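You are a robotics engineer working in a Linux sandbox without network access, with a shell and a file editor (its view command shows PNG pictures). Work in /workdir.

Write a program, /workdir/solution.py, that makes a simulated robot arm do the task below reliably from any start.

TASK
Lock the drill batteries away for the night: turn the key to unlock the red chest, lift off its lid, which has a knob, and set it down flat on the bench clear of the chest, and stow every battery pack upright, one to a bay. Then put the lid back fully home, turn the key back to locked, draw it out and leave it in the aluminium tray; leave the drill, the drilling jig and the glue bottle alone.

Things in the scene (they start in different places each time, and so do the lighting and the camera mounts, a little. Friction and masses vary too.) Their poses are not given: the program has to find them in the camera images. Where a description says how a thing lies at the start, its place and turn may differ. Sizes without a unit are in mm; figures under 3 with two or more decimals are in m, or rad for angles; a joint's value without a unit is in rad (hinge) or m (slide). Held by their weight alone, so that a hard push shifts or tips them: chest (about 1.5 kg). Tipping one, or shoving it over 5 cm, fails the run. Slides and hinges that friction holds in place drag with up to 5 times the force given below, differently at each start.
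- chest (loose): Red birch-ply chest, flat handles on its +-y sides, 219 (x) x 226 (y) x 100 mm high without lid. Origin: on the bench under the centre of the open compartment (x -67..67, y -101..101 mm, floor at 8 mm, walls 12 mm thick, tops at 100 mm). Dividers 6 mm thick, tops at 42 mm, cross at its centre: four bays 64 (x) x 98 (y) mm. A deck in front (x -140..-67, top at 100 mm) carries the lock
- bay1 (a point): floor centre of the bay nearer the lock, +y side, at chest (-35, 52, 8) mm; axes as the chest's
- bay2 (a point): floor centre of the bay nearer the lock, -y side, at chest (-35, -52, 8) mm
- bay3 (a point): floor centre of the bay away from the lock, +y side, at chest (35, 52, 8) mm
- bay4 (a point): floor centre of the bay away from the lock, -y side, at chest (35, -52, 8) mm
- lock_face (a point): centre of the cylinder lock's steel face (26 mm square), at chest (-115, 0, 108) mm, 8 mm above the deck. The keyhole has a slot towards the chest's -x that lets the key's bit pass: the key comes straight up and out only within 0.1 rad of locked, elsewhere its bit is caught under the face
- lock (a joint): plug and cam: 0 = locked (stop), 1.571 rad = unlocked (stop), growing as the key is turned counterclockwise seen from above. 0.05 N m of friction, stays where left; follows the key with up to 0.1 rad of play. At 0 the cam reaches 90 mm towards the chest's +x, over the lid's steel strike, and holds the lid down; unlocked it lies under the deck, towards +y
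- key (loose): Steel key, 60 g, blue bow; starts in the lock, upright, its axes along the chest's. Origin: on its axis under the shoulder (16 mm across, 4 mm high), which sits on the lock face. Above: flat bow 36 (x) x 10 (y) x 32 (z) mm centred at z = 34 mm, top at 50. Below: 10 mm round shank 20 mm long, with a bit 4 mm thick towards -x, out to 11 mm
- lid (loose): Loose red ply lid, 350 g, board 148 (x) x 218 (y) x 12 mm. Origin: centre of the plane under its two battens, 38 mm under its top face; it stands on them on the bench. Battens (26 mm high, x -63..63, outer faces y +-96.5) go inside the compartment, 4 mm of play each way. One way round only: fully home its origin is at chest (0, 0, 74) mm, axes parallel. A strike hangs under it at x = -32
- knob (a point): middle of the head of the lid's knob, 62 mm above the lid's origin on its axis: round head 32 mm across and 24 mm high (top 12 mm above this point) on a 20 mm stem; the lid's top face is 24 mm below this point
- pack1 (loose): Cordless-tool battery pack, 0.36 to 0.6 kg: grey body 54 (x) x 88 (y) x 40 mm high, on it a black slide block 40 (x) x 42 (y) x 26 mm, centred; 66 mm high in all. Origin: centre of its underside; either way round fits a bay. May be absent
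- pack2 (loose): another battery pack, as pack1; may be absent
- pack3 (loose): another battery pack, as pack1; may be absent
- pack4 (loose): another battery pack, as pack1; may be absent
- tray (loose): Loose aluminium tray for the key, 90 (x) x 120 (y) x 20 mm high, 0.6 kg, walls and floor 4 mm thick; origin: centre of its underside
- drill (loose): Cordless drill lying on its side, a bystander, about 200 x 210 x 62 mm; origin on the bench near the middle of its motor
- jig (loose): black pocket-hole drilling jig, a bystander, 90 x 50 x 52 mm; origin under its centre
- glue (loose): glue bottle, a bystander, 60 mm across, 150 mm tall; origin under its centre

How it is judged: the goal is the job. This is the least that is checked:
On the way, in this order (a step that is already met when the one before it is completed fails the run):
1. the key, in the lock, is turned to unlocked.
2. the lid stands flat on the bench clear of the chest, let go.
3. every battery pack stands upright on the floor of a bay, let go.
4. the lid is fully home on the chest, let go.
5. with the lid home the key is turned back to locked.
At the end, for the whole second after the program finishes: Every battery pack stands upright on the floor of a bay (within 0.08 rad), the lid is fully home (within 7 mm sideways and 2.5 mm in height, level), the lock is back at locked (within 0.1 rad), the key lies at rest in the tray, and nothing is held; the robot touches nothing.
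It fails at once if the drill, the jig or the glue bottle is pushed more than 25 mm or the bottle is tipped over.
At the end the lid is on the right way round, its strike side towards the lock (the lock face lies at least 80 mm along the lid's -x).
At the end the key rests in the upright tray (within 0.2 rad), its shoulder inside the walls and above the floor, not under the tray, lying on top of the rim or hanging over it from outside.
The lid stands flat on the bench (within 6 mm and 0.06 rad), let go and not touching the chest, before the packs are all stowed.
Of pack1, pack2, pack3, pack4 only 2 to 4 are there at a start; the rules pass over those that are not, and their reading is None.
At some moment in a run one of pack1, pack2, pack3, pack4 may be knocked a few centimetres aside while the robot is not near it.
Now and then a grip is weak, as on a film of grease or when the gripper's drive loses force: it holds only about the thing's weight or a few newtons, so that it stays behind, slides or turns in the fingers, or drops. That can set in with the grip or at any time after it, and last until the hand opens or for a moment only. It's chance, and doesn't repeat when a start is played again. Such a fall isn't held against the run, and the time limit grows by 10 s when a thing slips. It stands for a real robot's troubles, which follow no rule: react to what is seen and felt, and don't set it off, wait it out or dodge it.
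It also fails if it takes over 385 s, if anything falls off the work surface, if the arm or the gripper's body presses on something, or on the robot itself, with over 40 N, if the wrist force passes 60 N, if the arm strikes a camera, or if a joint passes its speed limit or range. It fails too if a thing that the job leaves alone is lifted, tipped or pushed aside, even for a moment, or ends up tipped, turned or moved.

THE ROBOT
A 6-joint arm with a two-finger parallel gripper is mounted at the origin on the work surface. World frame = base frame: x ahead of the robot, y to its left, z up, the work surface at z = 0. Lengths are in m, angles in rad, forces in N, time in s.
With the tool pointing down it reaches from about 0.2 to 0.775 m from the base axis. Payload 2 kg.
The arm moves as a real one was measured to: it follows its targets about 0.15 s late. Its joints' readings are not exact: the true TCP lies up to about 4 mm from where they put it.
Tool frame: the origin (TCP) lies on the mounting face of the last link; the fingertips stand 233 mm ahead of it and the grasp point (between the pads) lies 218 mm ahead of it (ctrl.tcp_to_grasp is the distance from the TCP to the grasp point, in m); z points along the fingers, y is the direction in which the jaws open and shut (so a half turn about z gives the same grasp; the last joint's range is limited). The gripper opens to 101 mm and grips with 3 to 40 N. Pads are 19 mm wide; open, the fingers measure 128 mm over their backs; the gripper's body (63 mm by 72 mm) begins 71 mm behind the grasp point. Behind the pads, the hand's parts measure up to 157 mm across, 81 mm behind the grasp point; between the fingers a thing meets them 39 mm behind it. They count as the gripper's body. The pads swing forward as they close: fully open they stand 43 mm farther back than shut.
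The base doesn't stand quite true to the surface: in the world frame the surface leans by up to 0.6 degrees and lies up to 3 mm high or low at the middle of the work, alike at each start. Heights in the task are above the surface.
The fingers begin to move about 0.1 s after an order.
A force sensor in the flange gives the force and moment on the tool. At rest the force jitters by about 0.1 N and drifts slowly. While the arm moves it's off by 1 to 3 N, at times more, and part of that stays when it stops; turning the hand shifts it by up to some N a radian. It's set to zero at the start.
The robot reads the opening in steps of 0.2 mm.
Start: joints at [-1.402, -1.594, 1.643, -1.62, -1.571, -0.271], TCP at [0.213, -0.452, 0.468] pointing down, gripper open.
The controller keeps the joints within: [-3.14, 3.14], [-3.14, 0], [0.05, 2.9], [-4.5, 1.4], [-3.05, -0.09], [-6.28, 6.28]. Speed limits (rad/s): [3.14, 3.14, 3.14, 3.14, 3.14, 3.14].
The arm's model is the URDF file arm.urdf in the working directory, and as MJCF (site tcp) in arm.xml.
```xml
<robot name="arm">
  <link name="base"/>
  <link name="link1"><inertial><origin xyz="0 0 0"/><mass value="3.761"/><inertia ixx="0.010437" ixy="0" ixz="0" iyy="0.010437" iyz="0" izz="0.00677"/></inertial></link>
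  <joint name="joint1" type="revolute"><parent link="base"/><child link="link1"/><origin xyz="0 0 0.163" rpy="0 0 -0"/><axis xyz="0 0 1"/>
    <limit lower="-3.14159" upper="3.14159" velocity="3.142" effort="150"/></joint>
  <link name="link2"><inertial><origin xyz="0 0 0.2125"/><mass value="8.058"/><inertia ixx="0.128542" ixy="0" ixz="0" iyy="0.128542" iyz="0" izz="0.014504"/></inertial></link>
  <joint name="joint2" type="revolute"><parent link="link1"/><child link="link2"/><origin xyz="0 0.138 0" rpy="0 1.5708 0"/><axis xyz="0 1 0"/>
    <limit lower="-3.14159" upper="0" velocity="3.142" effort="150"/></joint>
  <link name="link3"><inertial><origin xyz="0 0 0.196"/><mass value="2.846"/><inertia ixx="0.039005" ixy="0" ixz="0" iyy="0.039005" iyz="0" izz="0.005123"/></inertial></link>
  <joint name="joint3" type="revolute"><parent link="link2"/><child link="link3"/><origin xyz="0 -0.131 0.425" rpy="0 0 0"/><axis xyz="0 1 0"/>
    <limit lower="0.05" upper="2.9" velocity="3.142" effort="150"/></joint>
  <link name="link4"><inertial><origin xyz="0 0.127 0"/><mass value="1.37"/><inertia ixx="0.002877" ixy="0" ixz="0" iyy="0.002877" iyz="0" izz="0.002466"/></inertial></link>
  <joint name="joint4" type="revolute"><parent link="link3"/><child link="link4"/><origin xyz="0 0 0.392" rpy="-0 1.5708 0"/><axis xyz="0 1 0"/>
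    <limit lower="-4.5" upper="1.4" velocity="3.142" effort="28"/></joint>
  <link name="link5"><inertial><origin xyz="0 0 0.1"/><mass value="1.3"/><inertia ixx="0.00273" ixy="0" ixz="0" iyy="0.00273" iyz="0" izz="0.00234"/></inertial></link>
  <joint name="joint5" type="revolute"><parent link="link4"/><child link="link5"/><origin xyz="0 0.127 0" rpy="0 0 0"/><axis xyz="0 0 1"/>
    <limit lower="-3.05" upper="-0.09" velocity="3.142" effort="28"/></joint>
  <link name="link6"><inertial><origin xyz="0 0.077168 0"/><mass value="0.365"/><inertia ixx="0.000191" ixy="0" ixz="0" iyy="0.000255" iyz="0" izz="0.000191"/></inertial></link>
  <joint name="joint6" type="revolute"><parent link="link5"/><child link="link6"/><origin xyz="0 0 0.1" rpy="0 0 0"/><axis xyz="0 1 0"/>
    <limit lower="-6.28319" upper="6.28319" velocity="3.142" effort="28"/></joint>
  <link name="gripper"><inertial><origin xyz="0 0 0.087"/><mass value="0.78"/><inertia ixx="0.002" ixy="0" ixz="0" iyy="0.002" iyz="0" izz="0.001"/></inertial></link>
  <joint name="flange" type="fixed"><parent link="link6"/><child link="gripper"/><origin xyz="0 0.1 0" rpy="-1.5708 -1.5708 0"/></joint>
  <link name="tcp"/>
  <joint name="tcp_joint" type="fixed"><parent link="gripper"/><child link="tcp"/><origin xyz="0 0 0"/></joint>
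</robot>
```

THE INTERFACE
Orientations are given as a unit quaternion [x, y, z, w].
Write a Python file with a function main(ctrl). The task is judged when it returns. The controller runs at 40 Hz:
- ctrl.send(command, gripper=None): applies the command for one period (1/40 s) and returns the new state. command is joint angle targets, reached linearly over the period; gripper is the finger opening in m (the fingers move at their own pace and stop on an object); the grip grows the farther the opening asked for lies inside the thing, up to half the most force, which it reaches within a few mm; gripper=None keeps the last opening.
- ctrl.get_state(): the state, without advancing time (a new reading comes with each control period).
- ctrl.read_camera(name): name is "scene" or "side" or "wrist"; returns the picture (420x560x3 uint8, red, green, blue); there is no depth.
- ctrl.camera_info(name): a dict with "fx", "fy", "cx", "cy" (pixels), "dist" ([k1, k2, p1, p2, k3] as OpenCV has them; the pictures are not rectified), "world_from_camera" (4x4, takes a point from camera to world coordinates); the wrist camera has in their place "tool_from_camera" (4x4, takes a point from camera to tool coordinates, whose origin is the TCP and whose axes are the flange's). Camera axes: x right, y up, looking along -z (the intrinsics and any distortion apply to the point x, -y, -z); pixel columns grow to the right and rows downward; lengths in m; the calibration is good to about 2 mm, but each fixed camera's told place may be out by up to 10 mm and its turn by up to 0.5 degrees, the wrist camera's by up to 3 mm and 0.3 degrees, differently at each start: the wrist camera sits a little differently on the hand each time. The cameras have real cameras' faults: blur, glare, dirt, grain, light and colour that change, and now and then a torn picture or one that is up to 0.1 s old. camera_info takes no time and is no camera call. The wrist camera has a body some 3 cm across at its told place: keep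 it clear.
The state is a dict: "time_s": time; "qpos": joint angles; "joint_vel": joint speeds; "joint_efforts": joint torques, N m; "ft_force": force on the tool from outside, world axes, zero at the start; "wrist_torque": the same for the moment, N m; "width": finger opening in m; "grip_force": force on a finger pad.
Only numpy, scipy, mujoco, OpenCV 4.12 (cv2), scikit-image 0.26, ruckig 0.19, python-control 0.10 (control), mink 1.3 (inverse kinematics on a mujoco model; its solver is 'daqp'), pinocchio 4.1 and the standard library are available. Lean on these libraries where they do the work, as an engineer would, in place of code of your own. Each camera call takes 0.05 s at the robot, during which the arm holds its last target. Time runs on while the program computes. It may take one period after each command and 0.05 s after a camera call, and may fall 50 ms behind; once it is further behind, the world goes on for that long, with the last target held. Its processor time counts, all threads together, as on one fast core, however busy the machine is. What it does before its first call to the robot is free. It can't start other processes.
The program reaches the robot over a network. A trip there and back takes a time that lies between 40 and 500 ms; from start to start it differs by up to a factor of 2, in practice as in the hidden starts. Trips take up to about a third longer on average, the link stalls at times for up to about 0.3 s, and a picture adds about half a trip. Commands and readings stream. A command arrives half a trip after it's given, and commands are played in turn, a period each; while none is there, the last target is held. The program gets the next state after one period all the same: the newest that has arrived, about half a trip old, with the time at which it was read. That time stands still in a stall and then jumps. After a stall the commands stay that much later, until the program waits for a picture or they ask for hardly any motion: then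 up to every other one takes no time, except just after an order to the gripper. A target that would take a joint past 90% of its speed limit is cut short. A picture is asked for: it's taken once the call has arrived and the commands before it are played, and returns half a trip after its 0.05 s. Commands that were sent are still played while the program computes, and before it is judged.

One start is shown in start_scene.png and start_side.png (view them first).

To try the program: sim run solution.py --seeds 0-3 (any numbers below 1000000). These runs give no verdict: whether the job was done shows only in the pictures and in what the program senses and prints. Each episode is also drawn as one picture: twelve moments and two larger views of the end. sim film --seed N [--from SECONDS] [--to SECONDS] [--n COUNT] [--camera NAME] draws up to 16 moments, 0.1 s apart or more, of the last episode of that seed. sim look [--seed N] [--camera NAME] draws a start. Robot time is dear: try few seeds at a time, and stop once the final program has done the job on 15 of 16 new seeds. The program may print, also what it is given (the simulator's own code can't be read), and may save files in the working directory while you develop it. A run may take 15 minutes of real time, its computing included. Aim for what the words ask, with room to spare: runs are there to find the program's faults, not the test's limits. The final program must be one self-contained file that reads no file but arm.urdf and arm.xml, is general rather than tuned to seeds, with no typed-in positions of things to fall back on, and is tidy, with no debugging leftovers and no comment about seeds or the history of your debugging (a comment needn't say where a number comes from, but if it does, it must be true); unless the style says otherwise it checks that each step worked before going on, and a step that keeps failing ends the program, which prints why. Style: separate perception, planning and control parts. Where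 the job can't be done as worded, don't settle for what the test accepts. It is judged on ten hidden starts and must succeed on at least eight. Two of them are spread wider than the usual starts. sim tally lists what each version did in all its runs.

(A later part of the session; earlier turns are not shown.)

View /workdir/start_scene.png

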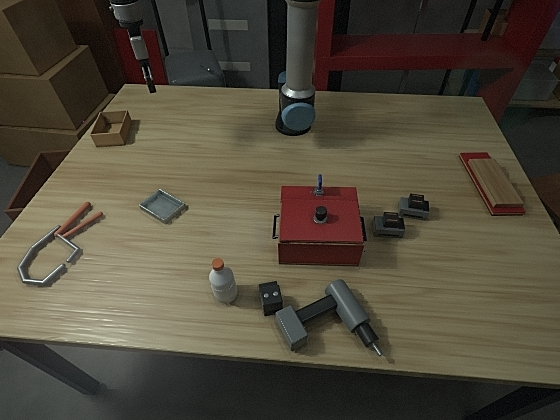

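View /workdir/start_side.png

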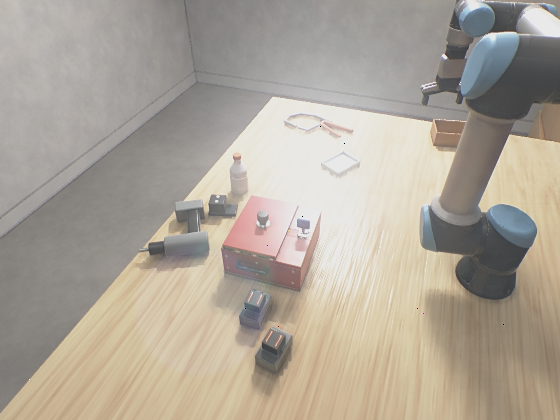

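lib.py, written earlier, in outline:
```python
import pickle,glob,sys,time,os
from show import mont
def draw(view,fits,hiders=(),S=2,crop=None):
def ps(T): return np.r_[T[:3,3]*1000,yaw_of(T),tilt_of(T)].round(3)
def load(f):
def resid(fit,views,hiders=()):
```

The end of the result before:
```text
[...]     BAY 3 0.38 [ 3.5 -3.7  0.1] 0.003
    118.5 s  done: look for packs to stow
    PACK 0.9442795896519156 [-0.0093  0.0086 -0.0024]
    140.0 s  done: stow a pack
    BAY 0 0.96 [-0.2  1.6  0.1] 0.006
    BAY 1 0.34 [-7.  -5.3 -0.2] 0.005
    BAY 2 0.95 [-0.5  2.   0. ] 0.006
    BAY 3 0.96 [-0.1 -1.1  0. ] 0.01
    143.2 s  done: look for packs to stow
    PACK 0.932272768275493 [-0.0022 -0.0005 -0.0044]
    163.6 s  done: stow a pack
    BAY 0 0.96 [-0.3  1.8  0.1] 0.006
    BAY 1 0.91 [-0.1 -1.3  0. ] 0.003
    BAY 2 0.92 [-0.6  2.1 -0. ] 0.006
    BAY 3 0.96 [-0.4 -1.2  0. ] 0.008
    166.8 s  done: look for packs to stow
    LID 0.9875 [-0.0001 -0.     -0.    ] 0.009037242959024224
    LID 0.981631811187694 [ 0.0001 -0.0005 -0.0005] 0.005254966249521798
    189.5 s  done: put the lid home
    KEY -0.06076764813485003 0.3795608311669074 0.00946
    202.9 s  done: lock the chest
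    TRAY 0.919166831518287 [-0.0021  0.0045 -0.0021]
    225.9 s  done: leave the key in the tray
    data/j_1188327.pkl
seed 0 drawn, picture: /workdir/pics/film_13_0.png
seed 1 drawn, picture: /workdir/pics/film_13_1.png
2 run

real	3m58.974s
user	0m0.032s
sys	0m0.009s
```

```bash
cd /workdir; wc -l src/*; python - <<'E'
from lib import *
r,V,T=loadj('data/j_1202431.pkl'); print(T); tr=r['tr']
mont([v.image for v in V[17:]],4,'m0.png')
F=np.linalg.norm(tr[:,1:4],axis=1)
for row in tr[F>25][::2]: print(row[:9].round(3))
for row in tr[(tr[:,0]>75)&(tr[:,0]<81)][::4]: print(row[:9].round(3),row[-1])
r,V,T=loadj('data/j_1188327.pkl'); tr=r['tr']
print('ease'); 
for row in tr[(tr[:,0]>84)&(tr[:,0]<91.5)][::6]: print(row[:9].round(4),row[-1])
mont([v.image for v in V[-4:]],2,'m1.png')
E
```

View /workdir/m0.png

View /workdir/pics/film_13_1.png

View /workdir/m1.png

```text
  124 src/a_base.py
  512 src/b_perc.py
  134 src/c_plan.py
  253 src/d_ctrl.py
  387 src/e_job.py
 1410 total
[0.3, 0.7, 4.4, 6.5, 8.6, 10.6, 12.6, 14.6, 16.6, 22.8, 25.4, 28.0, 30.8, 33.6, 44.2, 46.7, 48.3, 54.2, 57.4, 65.5, 67.1, 69.6, 71.7, 73.7, 79.2, 86.0, 88.2, 93.1, 97.4, 107.3, 109.7, 111.8]
[81.417 -5.811 -7.043 25.954 -1.463  2.718 -0.076  0.041 29.294]
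[81.483 -9.175 -8.55  33.728 -1.882  3.716 -0.056  0.041 30.338]
[ 81.533 -10.92   -9.517  39.752  -2.194   4.471  -0.068   0.041  29.224]
[ 81.575 -12.786 -10.479  44.872  -2.426   5.102  -0.057   0.042  28.348]
[ 81.583 -12.94  -10.304  45.279  -2.416   5.158  -0.066   0.042  28.674]
[ 81.633 -12.428 -10.111  43.541  -2.36    4.938  -0.05    0.042  27.475]
[117.567  -3.582 -13.574  23.758  -1.841   2.188   0.151   0.041  25.914]
[117.608  -5.166 -14.52   29.169  -2.219   2.707   0.121   0.041  26.835]
[117.658  -7.399 -15.769  35.885  -2.756   3.359   0.107   0.041  28.033]
[117.733 -10.012 -18.274  45.938  -3.603   4.417   0.08    0.042  29.184]
[117.783  -8.044 -16.483  39.981  -3.116   3.731   0.095   0.042  27.339]
[117.8    -5.1   -14.744  31.988  -2.386   2.76    0.085   0.042  25.683]
[75.017  3.792 -4.411  0.648 -0.13  -0.147  0.022  0.062  0.   ] 0.062
[75.083  3.816 -4.448  0.576 -0.139 -0.138  0.023  0.062  0.   ] 0.062
[75.225  3.8   -4.308  0.732 -0.143 -0.131  0.015  0.062  0.   ] 0.062
[75.333  3.704 -4.246  0.779 -0.131 -0.128  0.016  0.062  0.   ] 0.062
[75.4    4.658 -3.927  1.536 -0.146 -0.139  0.026  0.062  0.   ] 0.062
[75.533  4.015 -4.038  0.171 -0.137 -0.149  0.03   0.062  0.   ] 0.062
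[75.633  4.399 -5.014  0.761 -0.14  -0.137  0.025  0.062  0.   ] 0.062
[75.725  3.242 -4.074 -0.385 -0.135 -0.155  0.019  0.062  0.   ] 0.062
[75.825  3.492 -4.591  0.766 -0.142 -0.159  0.028  0.062  0.   ] 0.062
[75.925  3.492 -4.12   0.256 -0.135 -0.146  0.01   0.062  0.   ] 0.062
[76.025  3.622 -4.318  0.53  -0.129 -0.141  0.02   0.062  0.   ] 0.062
[76.142  3.643 -4.308  0.486 -0.123 -0.135  0.024  0.062  0.   ] 0.030000000000000002
[76.233  3.434 -4.222  0.365 -0.141 -0.134  0.016  0.062  0.   ] 0.030000000000000002
[76.308  3.604 -4.51   0.318 -0.142 -0.147  0.014  0.062  0.   ] 0.030000000000000002
[76.4    3.481 -4.058  0.76  -0.115 -0.142  0.016  0.062  0.   ] 0.030000000000000002
[76.517  3.664 -4.271  0.141 -0.131 -0.145  0.032  0.057  0.   ] 0.030000000000000002
[76.633  1.805 -9.72  18.635 -1.52   0.704 -0.02   0.043 14.315] 0.030000000000000002
[76.733  3.109 -3.597  4.357 -0.178 -0.231  0.01   0.041 26.31 ] 0.030000000000000002
[76.808  3.207 -3.866  4.6   -0.189 -0.226  0.015  0.041 26.318] 0.030000000000000002
[76.85   3.5   -3.843  4.503 -0.172 -0.235 -0.002  0.041 26.32 ] 0.030000000000000002
[76.95   3.43  -3.71   4.416 -0.18  -0.229  0.021  0.041 26.318] 0.030000000000000002
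[77.108  3.386 -3.698  4.745 -0.191 -0.224 -0.006  0.041 26.319] 0.030000000000000002
[77.183  3.873 -3.55   3.355 -0.127 -0.4    0.029  0.041 26.184] 0.030000000000000002
[77.292  3.47  -4.614 -4.617 -0.132 -0.124  0.013  0.041 24.946] 0.030000000000000002
[77.4    4.46  -4.225 -4.162 -0.122 -0.178  0.022  0.041 24.974] 0.030000000000000002
[77.517  3.994 -4.314 -4.477 -0.119 -0.183  0.017  0.041 24.996] 0.030000000000000002
[77.633  3.457 -4.416 -5.165 -0.114 -0.161  0.02   0.041 24.991] 0.030000000000000002
[77.725  3.658 -4.458 -4.975 -0.105 -0.175  0.019  0.041 24.987] 0.030000000000000002
[77.842  3.971 -4.509 -4.992 -0.125 -0.172  0.019  0.041 24.984] 0.030000000000000002
[77.925  3.917 -4.368 -5.054 -0.12  -0.187  0.02   0.041 24.983] 0.030000000000000002
[78.     3.762 -4.214 -4.942 -0.124 -0.158  0.018  0.041 24.984] 0.030000000000000002
[78.133  3.733 -4.284 -4.975 -0.11  -0.164  0.023  0.041 24.983] 0.030000000000000002
[78.183  3.973 -4.225 -5.189 -0.128 -0.177  0.023  0.041 24.984] 0.030000000000000002
[78.333  3.861 -4.397 -5.159 -0.116 -0.171  0.019  0.041 24.982] 0.030000000000000002
[78.375  3.869 -4.291 -5.157 -0.113 -0.167  0.02   0.041 24.983] 0.030000000000000002
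[78.525  3.89  -4.504 -4.927 -0.101 -0.161  0.031  0.041 24.983] 0.030000000000000002
[78.633  3.898 -4.673 -5.036 -0.123 -0.153  0.02   0.041 24.983] 0.030000000000000002
[79.25   3.912 -4.65  -4.899 -0.121 -0.176  0.023  0.041 24.982] 0.040295
[79.383  3.994 -4.504 -4.986 -0.114 -0.169  0.015  0.041 24.982] 0.040295
[79.458  3.75  -4.322 -4.934 -0.113 -0.178  0.023  0.041 24.983] 0.040295
[79.458  3.75  -4.322 -4.934 -0.113 -0.178  0.023  0.041 24.983] 0.040295
[79.683  3.872 -4.404 -4.886 -0.113 -0.166  0.017  0.041 24.982] 0.040295
[79.75   3.8   -4.513 -5.007 -0.111 -0.164  0.016  0.041 24.982] 0.040295
[79.85   3.91  -4.411 -4.905 -0.111 -0.166  0.023  0.041 24.984] 0.040295
[79.967  3.915 -4.474 -4.858 -0.115 -0.175  0.006  0.041 24.982] 0.040295
[80.05   4.005 -4.472 -5.083 -0.108 -0.159  0.021  0.041 24.982] 0.040295
[80.192  3.706 -4.4   -5.169 -0.114 -0.18   0.017  0.041 24.982] 0.040295
[80.292  4.095 -4.234 -4.692 -0.132 -0.171  0.026  0.041 24.982] 0.040295
[80.383  4.262 -4.228 -4.357 -0.114 -0.177  0.021  0.041 24.982] 0.040295
[80.483  4.289 -4.787 -3.983 -0.13  -0.175  0.018  0.041 24.982] 0.040295
[80.575  4.229 -4.371 -4.444 -0.124 -0.18   0.025  0.041 24.982] 0.040295
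[80.675  3.982 -4.464 -4.189 -0.104 -0.169  0.025  0.041 24.982] 0.040295
[80.783  4.153 -4.384 -4.425 -0.117 -0.157  0.015  0.041 24.982] 0.040295
[80.883  3.838 -4.471 -3.956 -0.117 -0.166  0.015  0.041 24.982] 0.040295
[80.975  3.858 -4.157 -4.021 -0.125 -0.171  0.019  0.041 24.981] 0.040295
ease
[84.0167 -5.1167  2.7727 -4.0961  0.0178 -0.0161 -0.004   0.0415 21.2524] 0.030000000000000002
[84.7    -4.9996  2.8837 -4.1984  0.0135 -0.0086 -0.0043  0.0415 21.2532] 0.040295
[84.85   -5.0409  2.7866 -4.2594  0.0214 -0.0105 -0.0218  0.0415 21.253 ] 0.040295
[85.     -4.9322  2.8968 -4.1232  0.0206 -0.0163 -0.0127  0.0415 21.2058] 0.040295
[85.1583 -5.6437  2.6846 -4.0692  0.032   0.0155 -0.0089  0.0415 21.196 ] 0.040295
[85.3    -5.5241  2.4222 -3.9312  0.0124  0.0017 -0.0058  0.0415 21.208 ] 0.040295
[85.4583 -5.1017  2.3075 -3.6085  0.0078 -0.0026  0.0003  0.0415 21.2056] 0.040295
[85.6    -4.9516  2.4725 -3.7287  0.0126 -0.0007  0.0037  0.0415 21.2043] 0.040295
[85.7083 -5.3077  2.3236 -3.7839  0.0054 -0.0114  0.0042  0.0415 21.2036] 0.040295
[85.8833 -5.357   2.8308 -3.8698  0.009   0.0056 -0.0074  0.0415 21.2043] 0.040295
[86.0583 -5.1988  2.4541 -3.8004  0.0182  0.0081 -0.0139  0.0415 21.2017] 0.040295
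[86.2083 -4.7711  2.666  -2.9909  0.0273  0.0095 -0.0097  0.0415 21.1996] 0.040295
[86.3333 -4.2754  2.3009 -3.7176  0.0154  0.0046 -0.0062  0.0415 21.2029] 0.040295
[86.4417 -5.0666  2.4386 -3.8136  0.0062  0.0051  0.0055  0.0415 21.2042] 0.040295
[86.65   -5.3731  1.5182 -4.1174  0.0092  0.0032  0.0003  0.0415 21.2041] 0.040295
[86.7833 -4.9405  2.7218 -3.5999  0.0074  0.0059 -0.0087  0.0415 21.2044] 0.040295
[86.925  -5.4528  2.4393 -4.2992  0.0119 -0.0137  0.006   0.0415 21.2048] 0.040295
[87.0917 -5.7065  2.2939 -3.2752 -0.0007  0.002  -0.0074  0.0415 21.2027] 0.040295
[87.2583 -4.8629  2.675  -3.9714  0.0242  0.0173 -0.0007  0.0415 21.2079] 0.040295
[87.375  -5.3311  2.7336 -3.8357  0.0124  0.0111  0.0001  0.0415 21.2049] 0.040295
[87.5417 -4.8647  3.0721 -3.7234  0.0279 -0.0018 -0.0094  0.0415 21.2044] 0.040295
[87.7    -5.123   2.4022 -3.3913  0.0172  0.0107  0.0061  0.0415 21.2043] 0.040295
[87.8583 -5.2517  2.6541 -3.6247  0.0265  0.0033  0.0048  0.0415 21.2038] 0.040295
[88.0083 -4.982   2.9725 -3.9614  0.0072  0.0007  0.0105  0.0415 21.1979] 0.040295
[88.1583 -5.2218  2.7382 -3.8015  0.0203 -0.0063 -0.0141  0.0415 21.2027] 0.040295
[88.2667 -5.006   2.8374 -4.0917  0.0188  0.0028 -0.0155  0.0415 21.2033] 0.040295
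[88.4333 -4.5056  2.2094 -3.6184 -0.0072 -0.008  -0.0042  0.0415 21.2086] 0.040295
[88.5833 -4.4726  2.365  -3.625   0.0209 -0.0066  0.0066  0.0415 21.2054] 0.040295
[88.725  -4.8992  2.7852 -3.419   0.0097  0.0066  0.0048  0.0415 21.2049] 0.040295
[88.9    -5.0065  2.6284 -3.6288  0.0235  0.0087  0.0075  0.0415 21.2038] 0.040295
[88.9917 -5.1219  2.6279 -3.79    0.015   0.0054  0.0002  0.0415 21.2043] 0.040295
[89.2    -5.4061  2.6797 -3.8757  0.0333  0.0182 -0.0151  0.0415 21.204 ] 0.040295
[89.3417 -4.834   2.482  -3.505   0.015   0.0119 -0.005   0.0415 21.2029] 0.040295
[89.4583 -5.2685  2.6691 -3.5442  0.0205  0.0179 -0.0034  0.0415 21.2037] 0.040295
[89.5667 -4.9254  2.8011 -3.558   0.0201 -0.0037  0.0073  0.0415 21.2045] 0.040295
[89.775  -5.2235  2.3458 -3.6373  0.0283  0.0064 -0.008   0.0415 21.2036] 0.040295
[89.9083 -4.8725  2.682  -3.5289  0.0121  0.0023  0.0028  0.0415 21.2035] 0.040295
[90.0917 -5.0242  2.4217 -3.9369  0.0142 -0.0016 -0.0062  0.0415 21.247 ] 0.040295
[90.25   -5.2053  3.2937 -1.0858  0.1722  0.0739 -0.019   0.0415 21.5443] 0.040295
[90.3917 -4.1484  3.4085  0.7039  0.2999 -0.1558 -0.034   0.0415 21.7232] 0.040295
[90.4667 -4.2544  3.2913  1.4387  0.2147 -0.232  -0.0036  0.0415 21.7881] 0.040295
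[90.675  -4.1294  3.5384  4.61    0.3093 -0.2357 -0.0059  0.0415 22.176 ] 0.040295
[90.85   -4.8211  2.3515 -2.8301 -0.0804 -0.0609  0.0084  0.0415 21.4377] 0.040295
[90.9583 -4.7263  2.487  -3.1655 -0.0497 -0.0607  0.0018  0.0415 21.3437] 0.049
[91.15   -4.7933  2.348  -3.2875 -0.0339 -0.0599 -0.0085  0.0415 21.3327] 0.049
[91.2583 -4.6356  2.5545 -3.3805 -0.0531 -0.0668 -0.0039  0.0415 21.3301] 0.049
[91.425  -4.9545  3.1298  0.9199  0.1085  0.0166 -0.01    0.049   0.    ] 0.049
```

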